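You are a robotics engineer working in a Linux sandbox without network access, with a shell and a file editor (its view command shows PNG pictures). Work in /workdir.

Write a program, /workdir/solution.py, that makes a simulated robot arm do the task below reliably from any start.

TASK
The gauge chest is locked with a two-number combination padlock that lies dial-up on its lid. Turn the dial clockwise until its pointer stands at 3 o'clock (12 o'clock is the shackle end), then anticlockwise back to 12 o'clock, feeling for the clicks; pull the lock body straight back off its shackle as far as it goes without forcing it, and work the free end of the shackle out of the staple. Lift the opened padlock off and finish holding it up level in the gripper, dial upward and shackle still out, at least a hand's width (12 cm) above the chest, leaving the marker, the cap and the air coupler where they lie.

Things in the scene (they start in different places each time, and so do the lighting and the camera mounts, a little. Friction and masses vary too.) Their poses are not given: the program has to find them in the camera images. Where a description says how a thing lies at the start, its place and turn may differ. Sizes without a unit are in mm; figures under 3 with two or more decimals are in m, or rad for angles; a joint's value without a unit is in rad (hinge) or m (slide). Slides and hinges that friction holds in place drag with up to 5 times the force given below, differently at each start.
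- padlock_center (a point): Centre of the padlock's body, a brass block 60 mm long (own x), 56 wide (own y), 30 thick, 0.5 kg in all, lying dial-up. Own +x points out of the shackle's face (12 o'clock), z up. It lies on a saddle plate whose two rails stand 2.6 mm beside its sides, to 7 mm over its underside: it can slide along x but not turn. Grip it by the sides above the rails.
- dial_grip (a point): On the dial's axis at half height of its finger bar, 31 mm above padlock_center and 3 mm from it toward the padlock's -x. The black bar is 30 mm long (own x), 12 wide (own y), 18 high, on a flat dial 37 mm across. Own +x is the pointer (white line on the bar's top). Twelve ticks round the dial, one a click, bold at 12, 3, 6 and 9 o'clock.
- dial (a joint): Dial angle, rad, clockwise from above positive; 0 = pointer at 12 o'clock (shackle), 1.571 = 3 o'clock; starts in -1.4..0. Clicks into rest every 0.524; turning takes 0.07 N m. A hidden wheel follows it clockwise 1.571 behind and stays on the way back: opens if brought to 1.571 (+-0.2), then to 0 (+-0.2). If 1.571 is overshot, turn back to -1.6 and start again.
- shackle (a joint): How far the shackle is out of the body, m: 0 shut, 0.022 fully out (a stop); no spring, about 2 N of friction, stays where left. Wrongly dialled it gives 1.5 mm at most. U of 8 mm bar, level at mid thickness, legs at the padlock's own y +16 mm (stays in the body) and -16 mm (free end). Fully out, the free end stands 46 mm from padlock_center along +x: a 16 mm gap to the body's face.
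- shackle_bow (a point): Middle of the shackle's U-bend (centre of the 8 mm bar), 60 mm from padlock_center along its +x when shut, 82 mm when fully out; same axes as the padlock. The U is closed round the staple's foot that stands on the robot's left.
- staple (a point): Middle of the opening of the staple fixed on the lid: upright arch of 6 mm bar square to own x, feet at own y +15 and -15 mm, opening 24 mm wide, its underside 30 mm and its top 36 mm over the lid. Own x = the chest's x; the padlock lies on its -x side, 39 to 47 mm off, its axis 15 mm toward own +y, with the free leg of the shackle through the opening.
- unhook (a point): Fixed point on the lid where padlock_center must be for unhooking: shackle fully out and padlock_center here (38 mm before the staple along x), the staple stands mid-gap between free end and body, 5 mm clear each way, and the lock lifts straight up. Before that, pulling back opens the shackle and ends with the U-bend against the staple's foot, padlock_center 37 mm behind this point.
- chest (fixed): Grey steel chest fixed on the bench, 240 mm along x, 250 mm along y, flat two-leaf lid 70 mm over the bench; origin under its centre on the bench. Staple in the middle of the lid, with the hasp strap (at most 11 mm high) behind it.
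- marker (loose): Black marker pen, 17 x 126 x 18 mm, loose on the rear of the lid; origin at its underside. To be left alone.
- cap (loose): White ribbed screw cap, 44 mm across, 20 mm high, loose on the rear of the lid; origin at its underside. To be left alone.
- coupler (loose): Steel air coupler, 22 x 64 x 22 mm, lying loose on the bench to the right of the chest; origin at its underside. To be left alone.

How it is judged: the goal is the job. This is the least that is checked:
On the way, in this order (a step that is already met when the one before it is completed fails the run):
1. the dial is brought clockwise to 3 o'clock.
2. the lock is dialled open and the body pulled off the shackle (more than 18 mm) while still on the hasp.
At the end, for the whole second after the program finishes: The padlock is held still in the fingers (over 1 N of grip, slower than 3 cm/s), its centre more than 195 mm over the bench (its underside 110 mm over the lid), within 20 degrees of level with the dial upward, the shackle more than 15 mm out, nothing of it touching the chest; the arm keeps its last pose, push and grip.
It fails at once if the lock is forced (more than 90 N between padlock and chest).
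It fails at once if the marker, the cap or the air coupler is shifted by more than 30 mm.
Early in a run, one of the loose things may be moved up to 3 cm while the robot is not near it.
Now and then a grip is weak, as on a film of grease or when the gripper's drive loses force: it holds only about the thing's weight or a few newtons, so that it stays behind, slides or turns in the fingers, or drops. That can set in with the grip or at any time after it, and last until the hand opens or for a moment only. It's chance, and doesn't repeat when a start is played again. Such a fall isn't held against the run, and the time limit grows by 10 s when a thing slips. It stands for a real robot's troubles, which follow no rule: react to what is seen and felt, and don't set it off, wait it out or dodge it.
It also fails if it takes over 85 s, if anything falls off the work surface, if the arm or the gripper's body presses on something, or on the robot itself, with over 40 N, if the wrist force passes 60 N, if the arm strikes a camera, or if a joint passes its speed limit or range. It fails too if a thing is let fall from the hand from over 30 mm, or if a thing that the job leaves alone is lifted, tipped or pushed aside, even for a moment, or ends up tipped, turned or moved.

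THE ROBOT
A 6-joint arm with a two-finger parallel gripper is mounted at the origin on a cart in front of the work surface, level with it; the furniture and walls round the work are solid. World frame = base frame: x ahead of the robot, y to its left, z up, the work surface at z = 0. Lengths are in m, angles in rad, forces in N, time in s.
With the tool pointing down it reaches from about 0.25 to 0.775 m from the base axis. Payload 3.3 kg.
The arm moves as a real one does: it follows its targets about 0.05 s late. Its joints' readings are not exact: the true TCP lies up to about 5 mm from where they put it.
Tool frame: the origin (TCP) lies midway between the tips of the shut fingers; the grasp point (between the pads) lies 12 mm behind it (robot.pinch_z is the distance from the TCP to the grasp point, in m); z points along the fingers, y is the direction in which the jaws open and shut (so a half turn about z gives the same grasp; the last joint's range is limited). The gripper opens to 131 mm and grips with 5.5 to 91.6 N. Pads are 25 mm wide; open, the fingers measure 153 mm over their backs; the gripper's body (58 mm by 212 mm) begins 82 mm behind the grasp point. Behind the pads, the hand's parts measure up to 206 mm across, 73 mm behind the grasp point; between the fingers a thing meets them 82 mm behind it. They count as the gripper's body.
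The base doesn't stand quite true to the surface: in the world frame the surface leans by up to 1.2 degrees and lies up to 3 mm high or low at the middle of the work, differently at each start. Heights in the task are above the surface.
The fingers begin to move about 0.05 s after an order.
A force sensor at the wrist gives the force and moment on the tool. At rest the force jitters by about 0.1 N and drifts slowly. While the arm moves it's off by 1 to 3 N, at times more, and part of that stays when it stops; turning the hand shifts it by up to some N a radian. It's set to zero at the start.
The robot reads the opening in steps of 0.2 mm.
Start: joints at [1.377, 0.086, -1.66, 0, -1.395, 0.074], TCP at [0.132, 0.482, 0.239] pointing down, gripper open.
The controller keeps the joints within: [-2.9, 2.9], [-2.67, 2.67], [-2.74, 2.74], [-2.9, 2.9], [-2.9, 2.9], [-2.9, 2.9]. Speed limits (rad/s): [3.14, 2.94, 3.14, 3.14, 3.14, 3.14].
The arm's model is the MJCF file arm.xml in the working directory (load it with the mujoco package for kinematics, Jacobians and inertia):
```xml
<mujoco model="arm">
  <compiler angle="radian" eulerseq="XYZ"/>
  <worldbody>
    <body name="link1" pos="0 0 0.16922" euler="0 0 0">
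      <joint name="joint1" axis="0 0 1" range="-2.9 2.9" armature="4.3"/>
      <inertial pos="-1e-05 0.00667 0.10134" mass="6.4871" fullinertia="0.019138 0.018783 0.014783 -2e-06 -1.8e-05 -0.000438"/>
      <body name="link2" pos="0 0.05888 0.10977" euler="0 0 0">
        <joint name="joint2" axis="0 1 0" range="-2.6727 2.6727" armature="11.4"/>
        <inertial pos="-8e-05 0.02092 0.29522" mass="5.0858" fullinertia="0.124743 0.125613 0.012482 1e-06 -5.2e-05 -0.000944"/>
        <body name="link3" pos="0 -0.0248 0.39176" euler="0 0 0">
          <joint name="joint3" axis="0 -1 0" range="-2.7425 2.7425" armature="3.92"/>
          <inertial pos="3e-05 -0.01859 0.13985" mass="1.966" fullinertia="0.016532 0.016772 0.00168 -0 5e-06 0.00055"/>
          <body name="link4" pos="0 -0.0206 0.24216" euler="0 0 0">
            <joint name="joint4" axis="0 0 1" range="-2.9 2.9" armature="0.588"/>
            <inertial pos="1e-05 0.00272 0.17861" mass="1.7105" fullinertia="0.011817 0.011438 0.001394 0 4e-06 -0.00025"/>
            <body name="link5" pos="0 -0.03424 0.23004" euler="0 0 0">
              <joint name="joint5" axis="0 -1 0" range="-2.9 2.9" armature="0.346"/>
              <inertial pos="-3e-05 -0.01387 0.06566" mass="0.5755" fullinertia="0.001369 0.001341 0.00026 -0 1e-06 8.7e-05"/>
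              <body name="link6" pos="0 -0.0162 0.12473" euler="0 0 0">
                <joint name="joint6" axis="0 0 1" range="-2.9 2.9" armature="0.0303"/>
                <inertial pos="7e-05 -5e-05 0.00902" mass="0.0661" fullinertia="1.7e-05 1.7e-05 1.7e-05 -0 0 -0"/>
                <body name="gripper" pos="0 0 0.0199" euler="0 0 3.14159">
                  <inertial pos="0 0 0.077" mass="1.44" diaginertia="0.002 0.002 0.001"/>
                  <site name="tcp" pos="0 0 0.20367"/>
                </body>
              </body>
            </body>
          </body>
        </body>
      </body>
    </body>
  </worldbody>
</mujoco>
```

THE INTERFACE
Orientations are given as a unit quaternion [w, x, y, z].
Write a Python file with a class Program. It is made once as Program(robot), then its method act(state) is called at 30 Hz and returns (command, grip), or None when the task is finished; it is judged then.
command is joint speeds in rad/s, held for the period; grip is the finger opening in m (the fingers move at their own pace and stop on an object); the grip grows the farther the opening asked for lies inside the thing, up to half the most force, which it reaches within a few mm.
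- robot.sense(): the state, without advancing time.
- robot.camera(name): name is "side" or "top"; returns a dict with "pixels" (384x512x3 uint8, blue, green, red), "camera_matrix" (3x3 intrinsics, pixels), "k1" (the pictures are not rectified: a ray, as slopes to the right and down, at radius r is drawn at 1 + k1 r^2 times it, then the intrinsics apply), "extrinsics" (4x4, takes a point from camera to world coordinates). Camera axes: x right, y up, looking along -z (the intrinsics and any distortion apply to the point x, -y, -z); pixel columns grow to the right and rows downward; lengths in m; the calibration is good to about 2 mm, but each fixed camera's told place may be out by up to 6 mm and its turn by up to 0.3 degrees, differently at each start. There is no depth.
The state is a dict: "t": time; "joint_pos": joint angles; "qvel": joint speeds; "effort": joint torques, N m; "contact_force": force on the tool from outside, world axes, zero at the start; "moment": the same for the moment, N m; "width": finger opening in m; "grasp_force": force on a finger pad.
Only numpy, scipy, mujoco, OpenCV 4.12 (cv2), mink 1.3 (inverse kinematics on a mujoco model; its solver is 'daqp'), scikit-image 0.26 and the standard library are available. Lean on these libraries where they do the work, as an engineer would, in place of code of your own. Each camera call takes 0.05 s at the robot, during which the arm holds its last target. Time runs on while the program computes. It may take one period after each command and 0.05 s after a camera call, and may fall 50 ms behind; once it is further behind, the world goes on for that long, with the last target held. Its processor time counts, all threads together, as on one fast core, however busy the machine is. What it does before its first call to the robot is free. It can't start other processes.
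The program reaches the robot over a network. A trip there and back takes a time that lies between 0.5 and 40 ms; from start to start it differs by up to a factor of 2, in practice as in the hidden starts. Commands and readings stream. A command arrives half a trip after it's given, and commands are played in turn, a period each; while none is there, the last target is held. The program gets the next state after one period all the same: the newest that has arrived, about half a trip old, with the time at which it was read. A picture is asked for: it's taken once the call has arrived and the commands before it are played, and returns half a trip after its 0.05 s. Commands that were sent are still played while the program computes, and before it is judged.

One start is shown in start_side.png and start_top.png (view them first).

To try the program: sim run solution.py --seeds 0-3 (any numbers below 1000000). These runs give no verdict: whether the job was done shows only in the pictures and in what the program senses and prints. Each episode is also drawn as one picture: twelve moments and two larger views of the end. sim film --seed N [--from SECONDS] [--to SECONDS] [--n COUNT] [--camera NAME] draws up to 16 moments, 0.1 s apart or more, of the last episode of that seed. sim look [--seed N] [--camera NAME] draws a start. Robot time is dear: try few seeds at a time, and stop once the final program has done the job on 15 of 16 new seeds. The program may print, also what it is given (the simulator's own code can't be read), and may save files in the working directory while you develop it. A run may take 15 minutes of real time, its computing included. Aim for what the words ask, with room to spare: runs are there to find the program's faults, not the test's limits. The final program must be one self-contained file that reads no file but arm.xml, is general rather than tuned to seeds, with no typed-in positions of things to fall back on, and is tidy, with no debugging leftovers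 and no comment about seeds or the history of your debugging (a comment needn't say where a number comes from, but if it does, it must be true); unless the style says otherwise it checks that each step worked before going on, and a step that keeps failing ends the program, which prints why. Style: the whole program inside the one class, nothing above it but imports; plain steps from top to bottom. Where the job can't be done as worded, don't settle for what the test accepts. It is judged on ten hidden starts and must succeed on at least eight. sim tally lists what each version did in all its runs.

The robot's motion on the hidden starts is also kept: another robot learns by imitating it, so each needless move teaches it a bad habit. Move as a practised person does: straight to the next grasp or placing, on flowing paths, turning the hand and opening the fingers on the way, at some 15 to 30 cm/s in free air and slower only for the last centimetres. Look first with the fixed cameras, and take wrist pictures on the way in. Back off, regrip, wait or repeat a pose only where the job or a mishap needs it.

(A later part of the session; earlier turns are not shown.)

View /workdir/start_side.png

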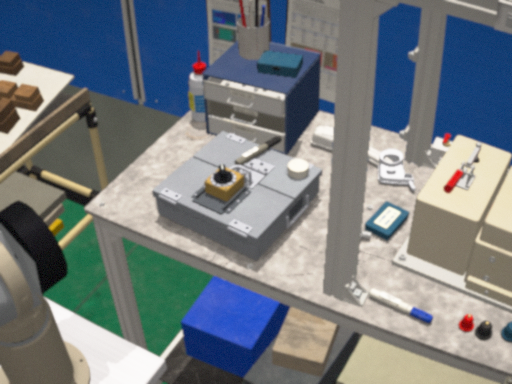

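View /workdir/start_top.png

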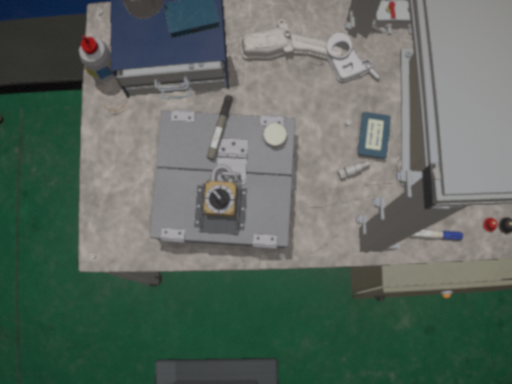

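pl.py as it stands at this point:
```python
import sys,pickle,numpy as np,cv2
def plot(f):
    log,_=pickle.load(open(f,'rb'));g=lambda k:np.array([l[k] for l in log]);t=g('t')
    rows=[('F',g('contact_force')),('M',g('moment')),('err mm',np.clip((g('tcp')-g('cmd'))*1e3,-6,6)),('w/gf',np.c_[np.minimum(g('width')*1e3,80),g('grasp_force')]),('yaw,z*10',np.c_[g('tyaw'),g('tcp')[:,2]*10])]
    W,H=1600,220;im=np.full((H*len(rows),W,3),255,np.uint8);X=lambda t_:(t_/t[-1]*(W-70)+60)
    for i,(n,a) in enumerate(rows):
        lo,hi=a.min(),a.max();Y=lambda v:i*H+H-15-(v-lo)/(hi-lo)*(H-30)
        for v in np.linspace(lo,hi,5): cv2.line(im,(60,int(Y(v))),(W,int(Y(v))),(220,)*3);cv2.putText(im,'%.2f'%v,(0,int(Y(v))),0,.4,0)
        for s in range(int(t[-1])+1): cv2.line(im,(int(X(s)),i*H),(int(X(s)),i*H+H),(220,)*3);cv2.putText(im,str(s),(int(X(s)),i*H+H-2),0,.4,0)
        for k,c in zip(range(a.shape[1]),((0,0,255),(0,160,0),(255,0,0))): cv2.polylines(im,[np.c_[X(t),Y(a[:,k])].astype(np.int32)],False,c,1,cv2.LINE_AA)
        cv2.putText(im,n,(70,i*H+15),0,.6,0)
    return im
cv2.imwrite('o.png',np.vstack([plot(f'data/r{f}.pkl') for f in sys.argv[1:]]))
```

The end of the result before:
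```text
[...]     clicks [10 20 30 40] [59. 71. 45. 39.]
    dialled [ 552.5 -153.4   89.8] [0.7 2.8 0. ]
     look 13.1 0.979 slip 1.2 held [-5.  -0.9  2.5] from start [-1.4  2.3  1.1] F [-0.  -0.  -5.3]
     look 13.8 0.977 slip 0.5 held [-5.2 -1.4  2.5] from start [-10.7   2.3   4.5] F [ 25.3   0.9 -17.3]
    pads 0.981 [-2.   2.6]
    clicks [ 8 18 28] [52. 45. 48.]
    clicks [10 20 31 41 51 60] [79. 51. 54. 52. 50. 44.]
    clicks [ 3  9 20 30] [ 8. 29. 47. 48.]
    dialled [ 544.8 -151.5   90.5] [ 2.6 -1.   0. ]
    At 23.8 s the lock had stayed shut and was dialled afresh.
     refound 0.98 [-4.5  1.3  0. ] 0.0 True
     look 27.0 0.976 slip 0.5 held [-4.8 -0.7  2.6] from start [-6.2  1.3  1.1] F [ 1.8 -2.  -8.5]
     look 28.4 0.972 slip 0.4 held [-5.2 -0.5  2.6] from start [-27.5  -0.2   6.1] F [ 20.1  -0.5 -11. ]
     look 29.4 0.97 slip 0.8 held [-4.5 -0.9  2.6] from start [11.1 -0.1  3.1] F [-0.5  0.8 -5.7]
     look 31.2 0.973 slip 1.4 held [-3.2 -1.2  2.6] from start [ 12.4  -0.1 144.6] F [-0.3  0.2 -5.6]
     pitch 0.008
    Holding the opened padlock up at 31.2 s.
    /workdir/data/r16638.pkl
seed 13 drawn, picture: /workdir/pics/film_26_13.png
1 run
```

```bash
cd /workdir; python pl.py 62819 8576; cat > v13.py <<'E'
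import pickle,numpy as np,cv2,solution
P=solution.Program(None);rows=[]
for f,idx in((62819,(2,3,4,5)),(85360,(4,5,6,7)),(66952,(3,4,5,6))):
    _,pics=pickle.load(open(f'data/r{f}.pkl','rb'));row=[]
    for i in idx:
        p=pics[i];c=p['hand'][:3,3].copy();c[2]=.1;u,v=P.project(p,c).astype(int)
        row.append(cv2.resize(p['pixels'][v-50:v+40,u-50:u+50],None,fx=4,fy=4,interpolation=cv2.INTER_CUBIC))
    rows.append(np.hstack(row))
log,pics=pickle.load(open('data/r93250.pkl','rb'))
rows.append(np.hstack([pics[0]['pixels'],pics[1]['pixels'],cv2.cvtColor(np.clip(pics[0]['yellow']*800,0,255).astype(np.uint8),8),np.zeros((384,64,3),np.uint8)]))
cv2.imwrite('o2.png',np.vstack(rows))
class R:
    def camera(s,n): return {k:pics[n=='side'][k] for k in('pixels','k1','extrinsics','camera_matrix')}
    def sense(s): return log[0]
P=solution.Program(R());v=P.picture('top'),P.picture('side')
g=P.spot_brass(v,np.array([.5,0,.09]),.3);y=P.find_yaw(v,g,np.linspace(-.7,.7,13));P.lock,sc=P.find_lock(v[0],g,y);P.lock_yaw=y
print(g,y,P.lock,sc,P.find_pointer(v[0]))
E
python v13.py
```

View /workdir/o2.png

View /workdir/o.png

```text
[ 0.516 -0.032  0.09 ] -2.7755575615628914e-17 [ 0.53687764 -0.02115079  0.09      ] 0.5538897514343262 -0.332444288165017
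```

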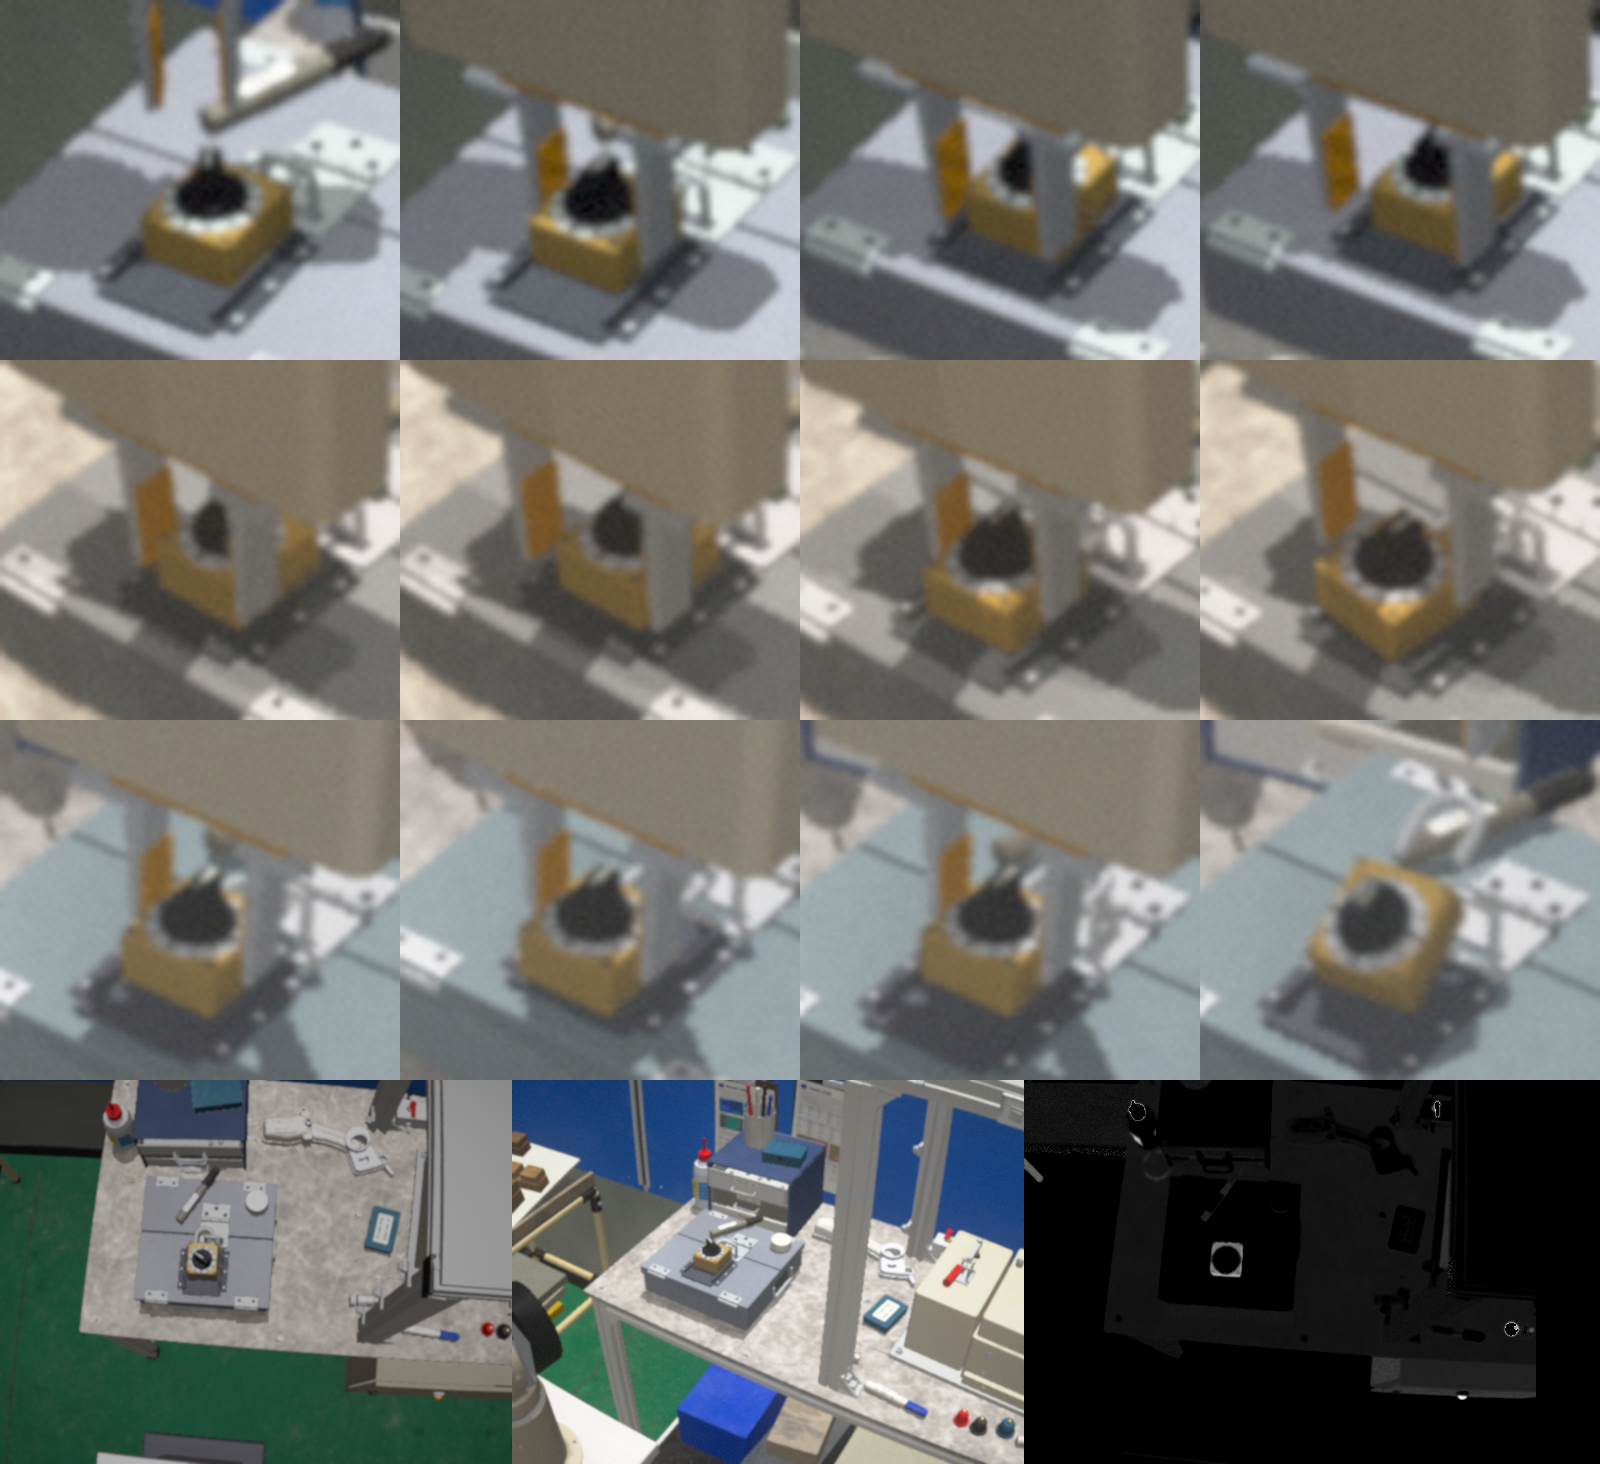

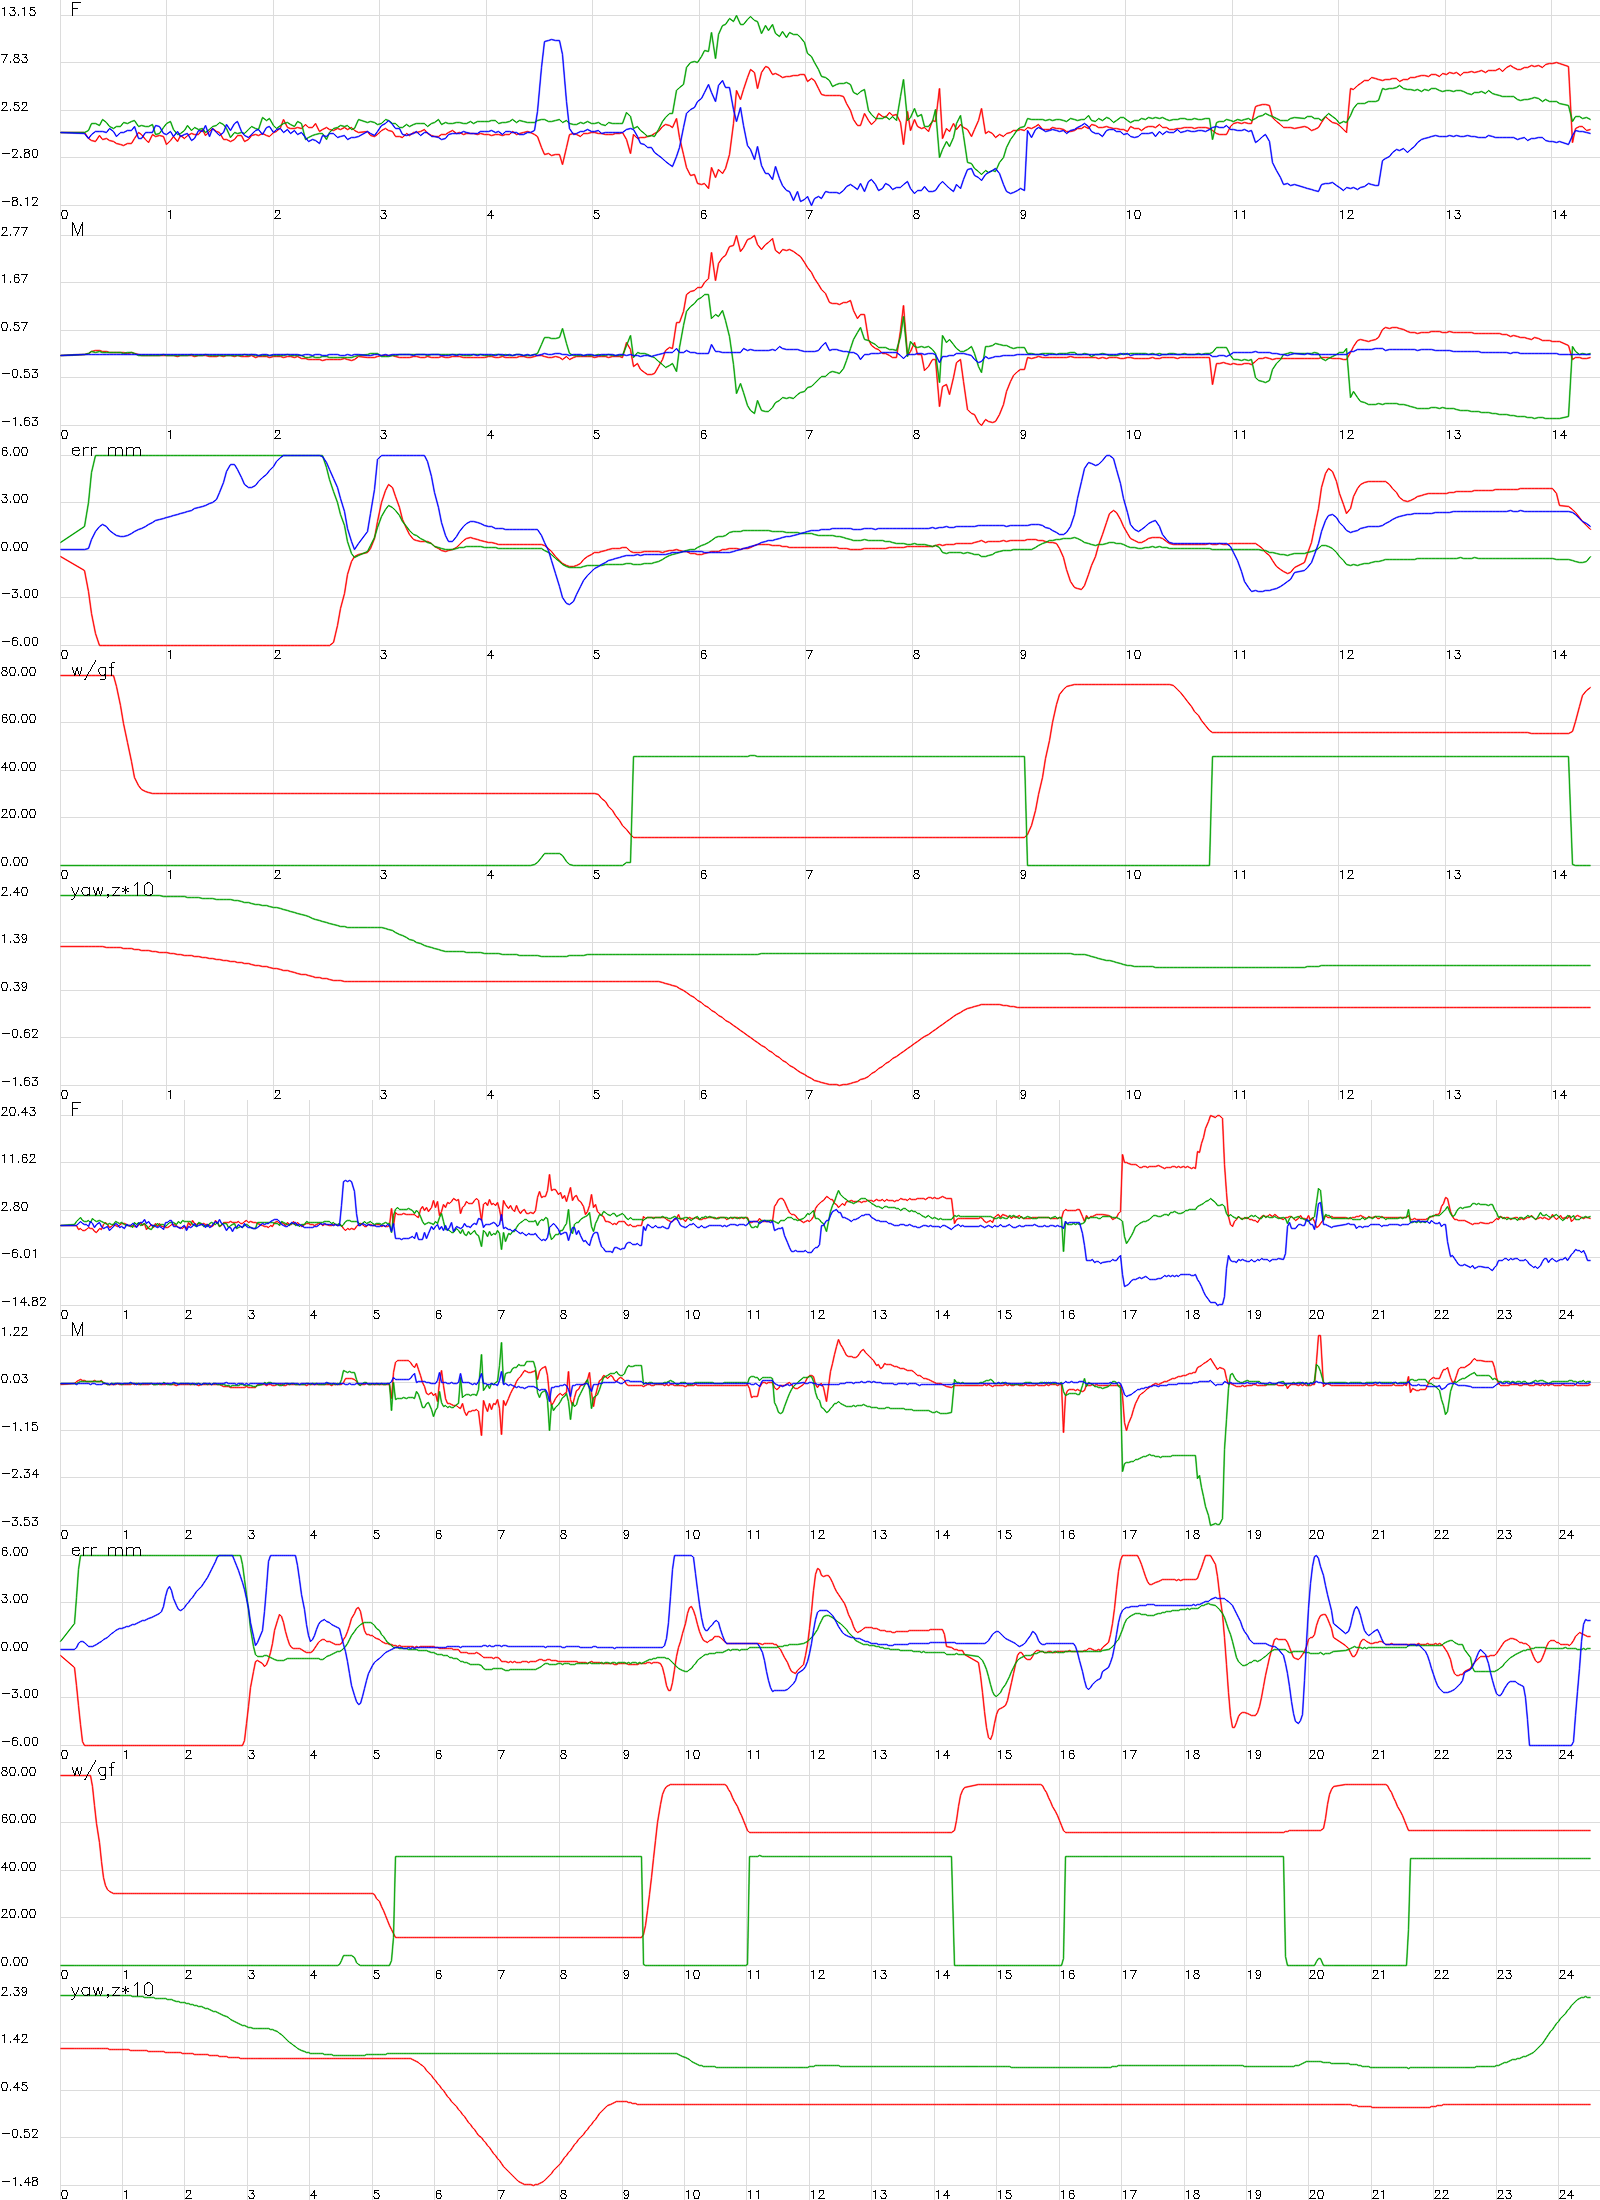

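```bash
cd /workdir; sim film --seed 11 --from 15.9 --to 17.4 --n 12 --camera side; cat > v14.py <<'E'
import pickle,numpy as np,cv2,solution
P=solution.Program(None);A=[];B=[]
for f in (62819,23032,16638,18536,88548,8576):
    p=pickle.load(open(f'data/r{f}.pkl','rb'))[1][2]
    P.hand=p['hand'];P.tcp=p['hand'][:3,3];P.state={'width':p['w']}
    u,v=P.project(p,P.tcp).astype(int)
    for L,src in((A,p['pixels']),(B,cv2.cvtColor(np.clip(p['yellow']*600+60,0,255).astype(np.uint8),8))):
        im=cv2.resize(src[v-36:v+20,u-20:u+20],None,fx=8,fy=8,interpolation=cv2.INTER_CUBIC)
        a,b=P.finger_solids(p)
        for c,k in a+b:
            if k: cv2.polylines(im,[cv2.convexHull(((P.project(p,c)-[u-20.5,v-36.5])*8).astype(np.int32))],True,(0,0,255))
        L.append(im)
cv2.imwrite('o2.png',np.vstack([np.hstack(A),np.hstack(B)]))
E
python v14.py; ls -t pics | head -1
```

View /workdir/o2.png

View /workdir/pics/film_24_11.png

```text
picture: /workdir/pics/part_0_11.png
part_0_11.png
```

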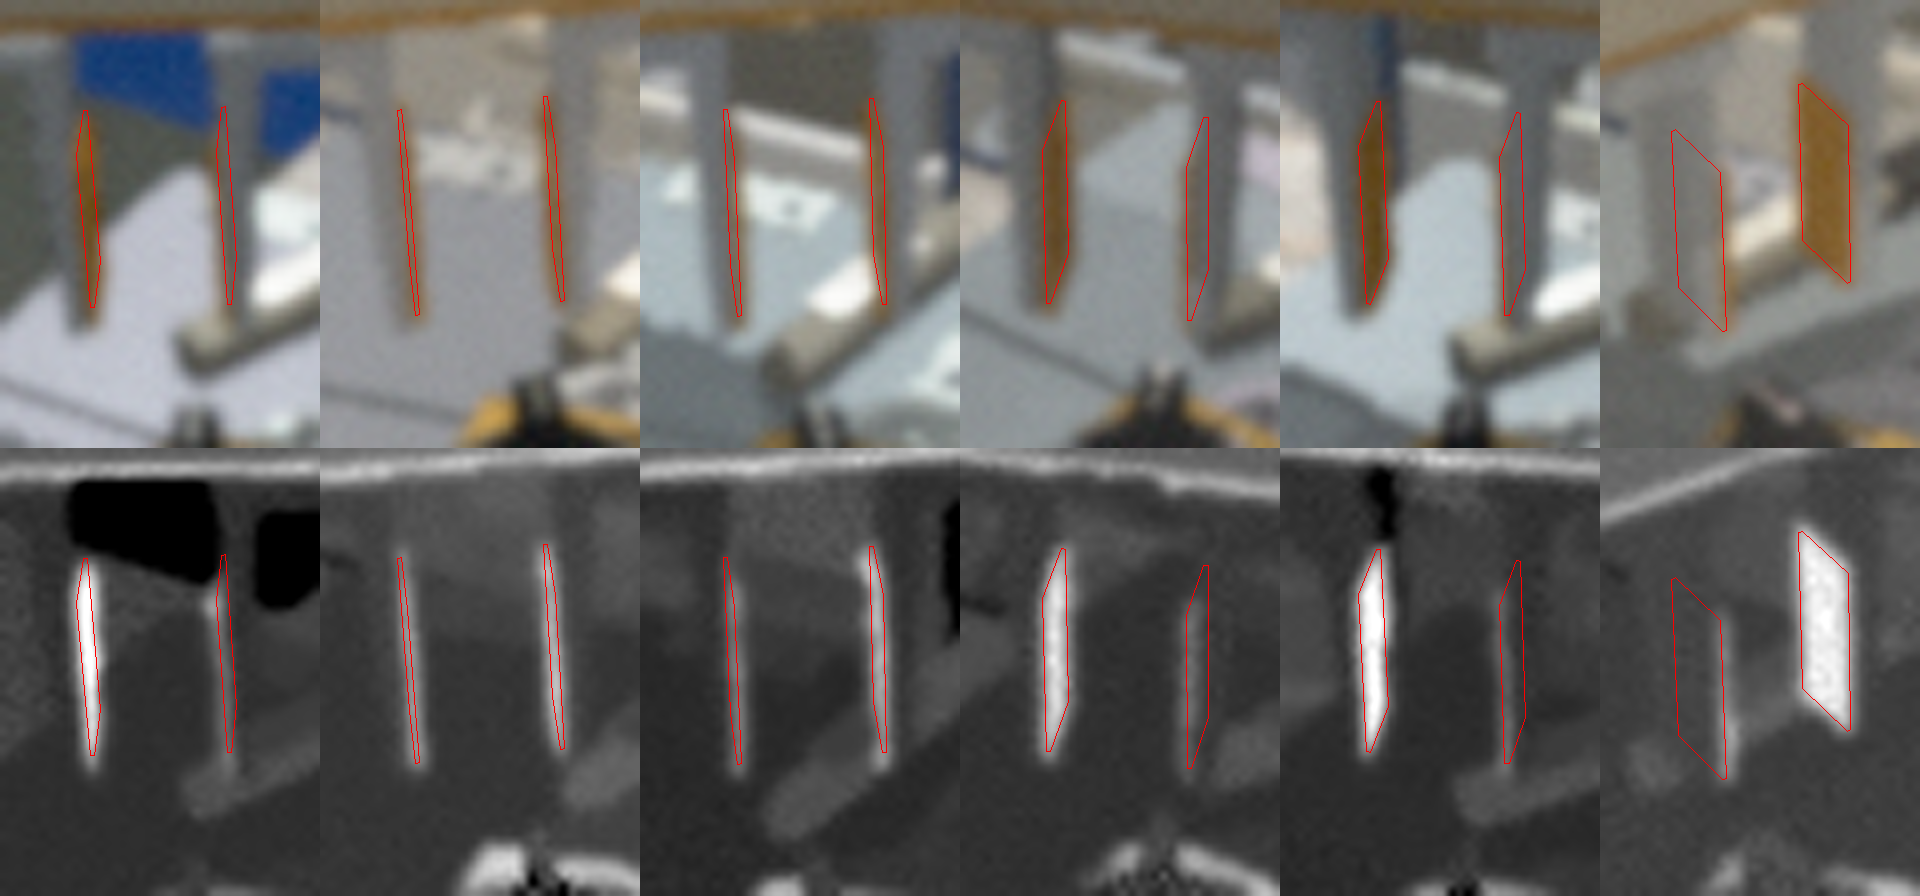

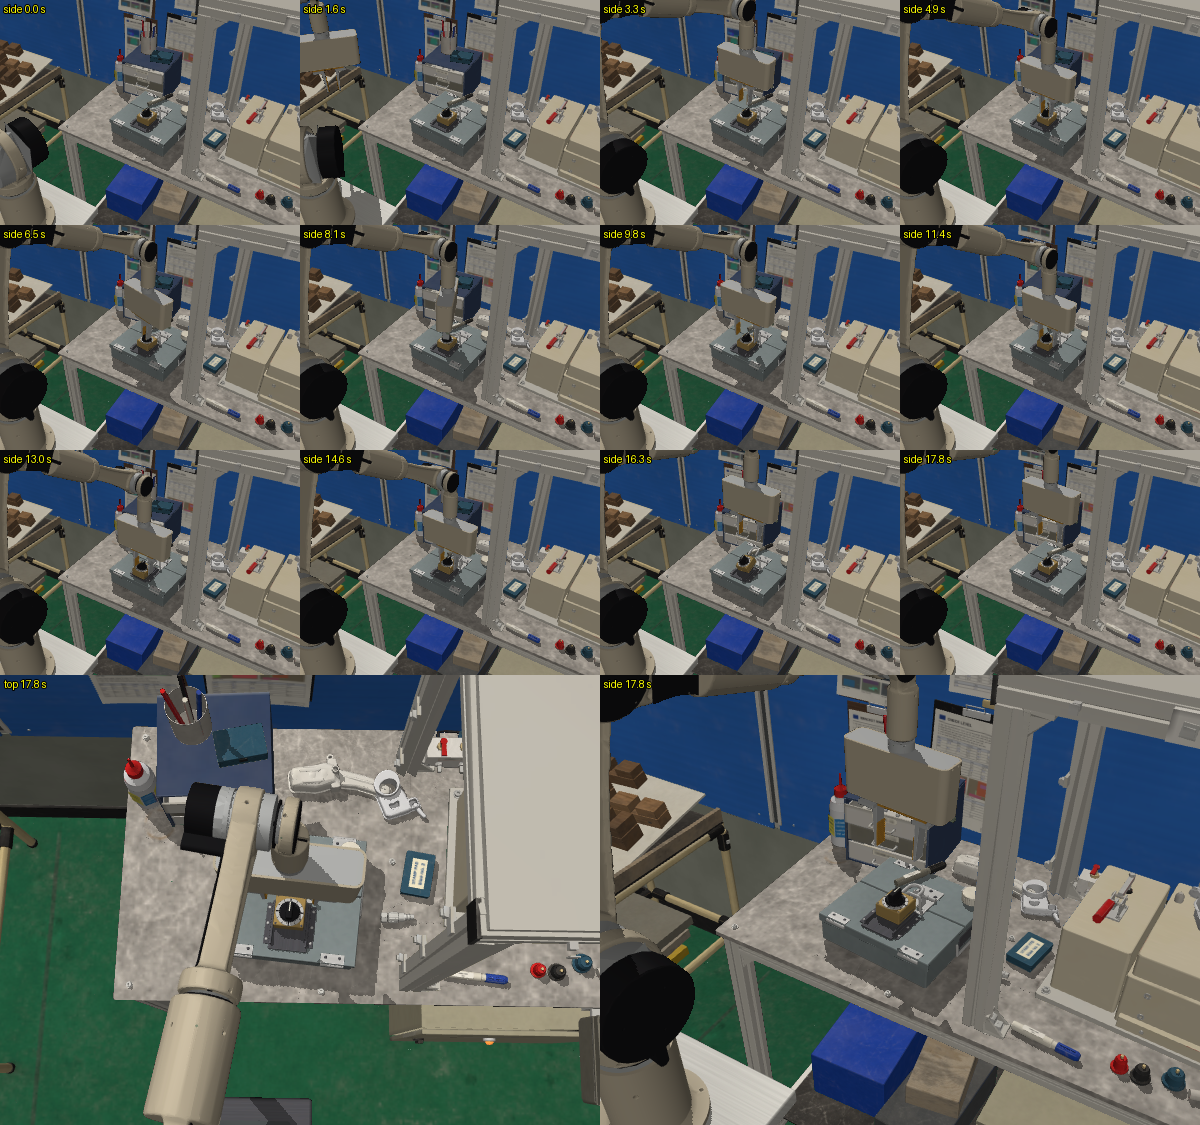

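View /workdir/pics/part_0_11.png

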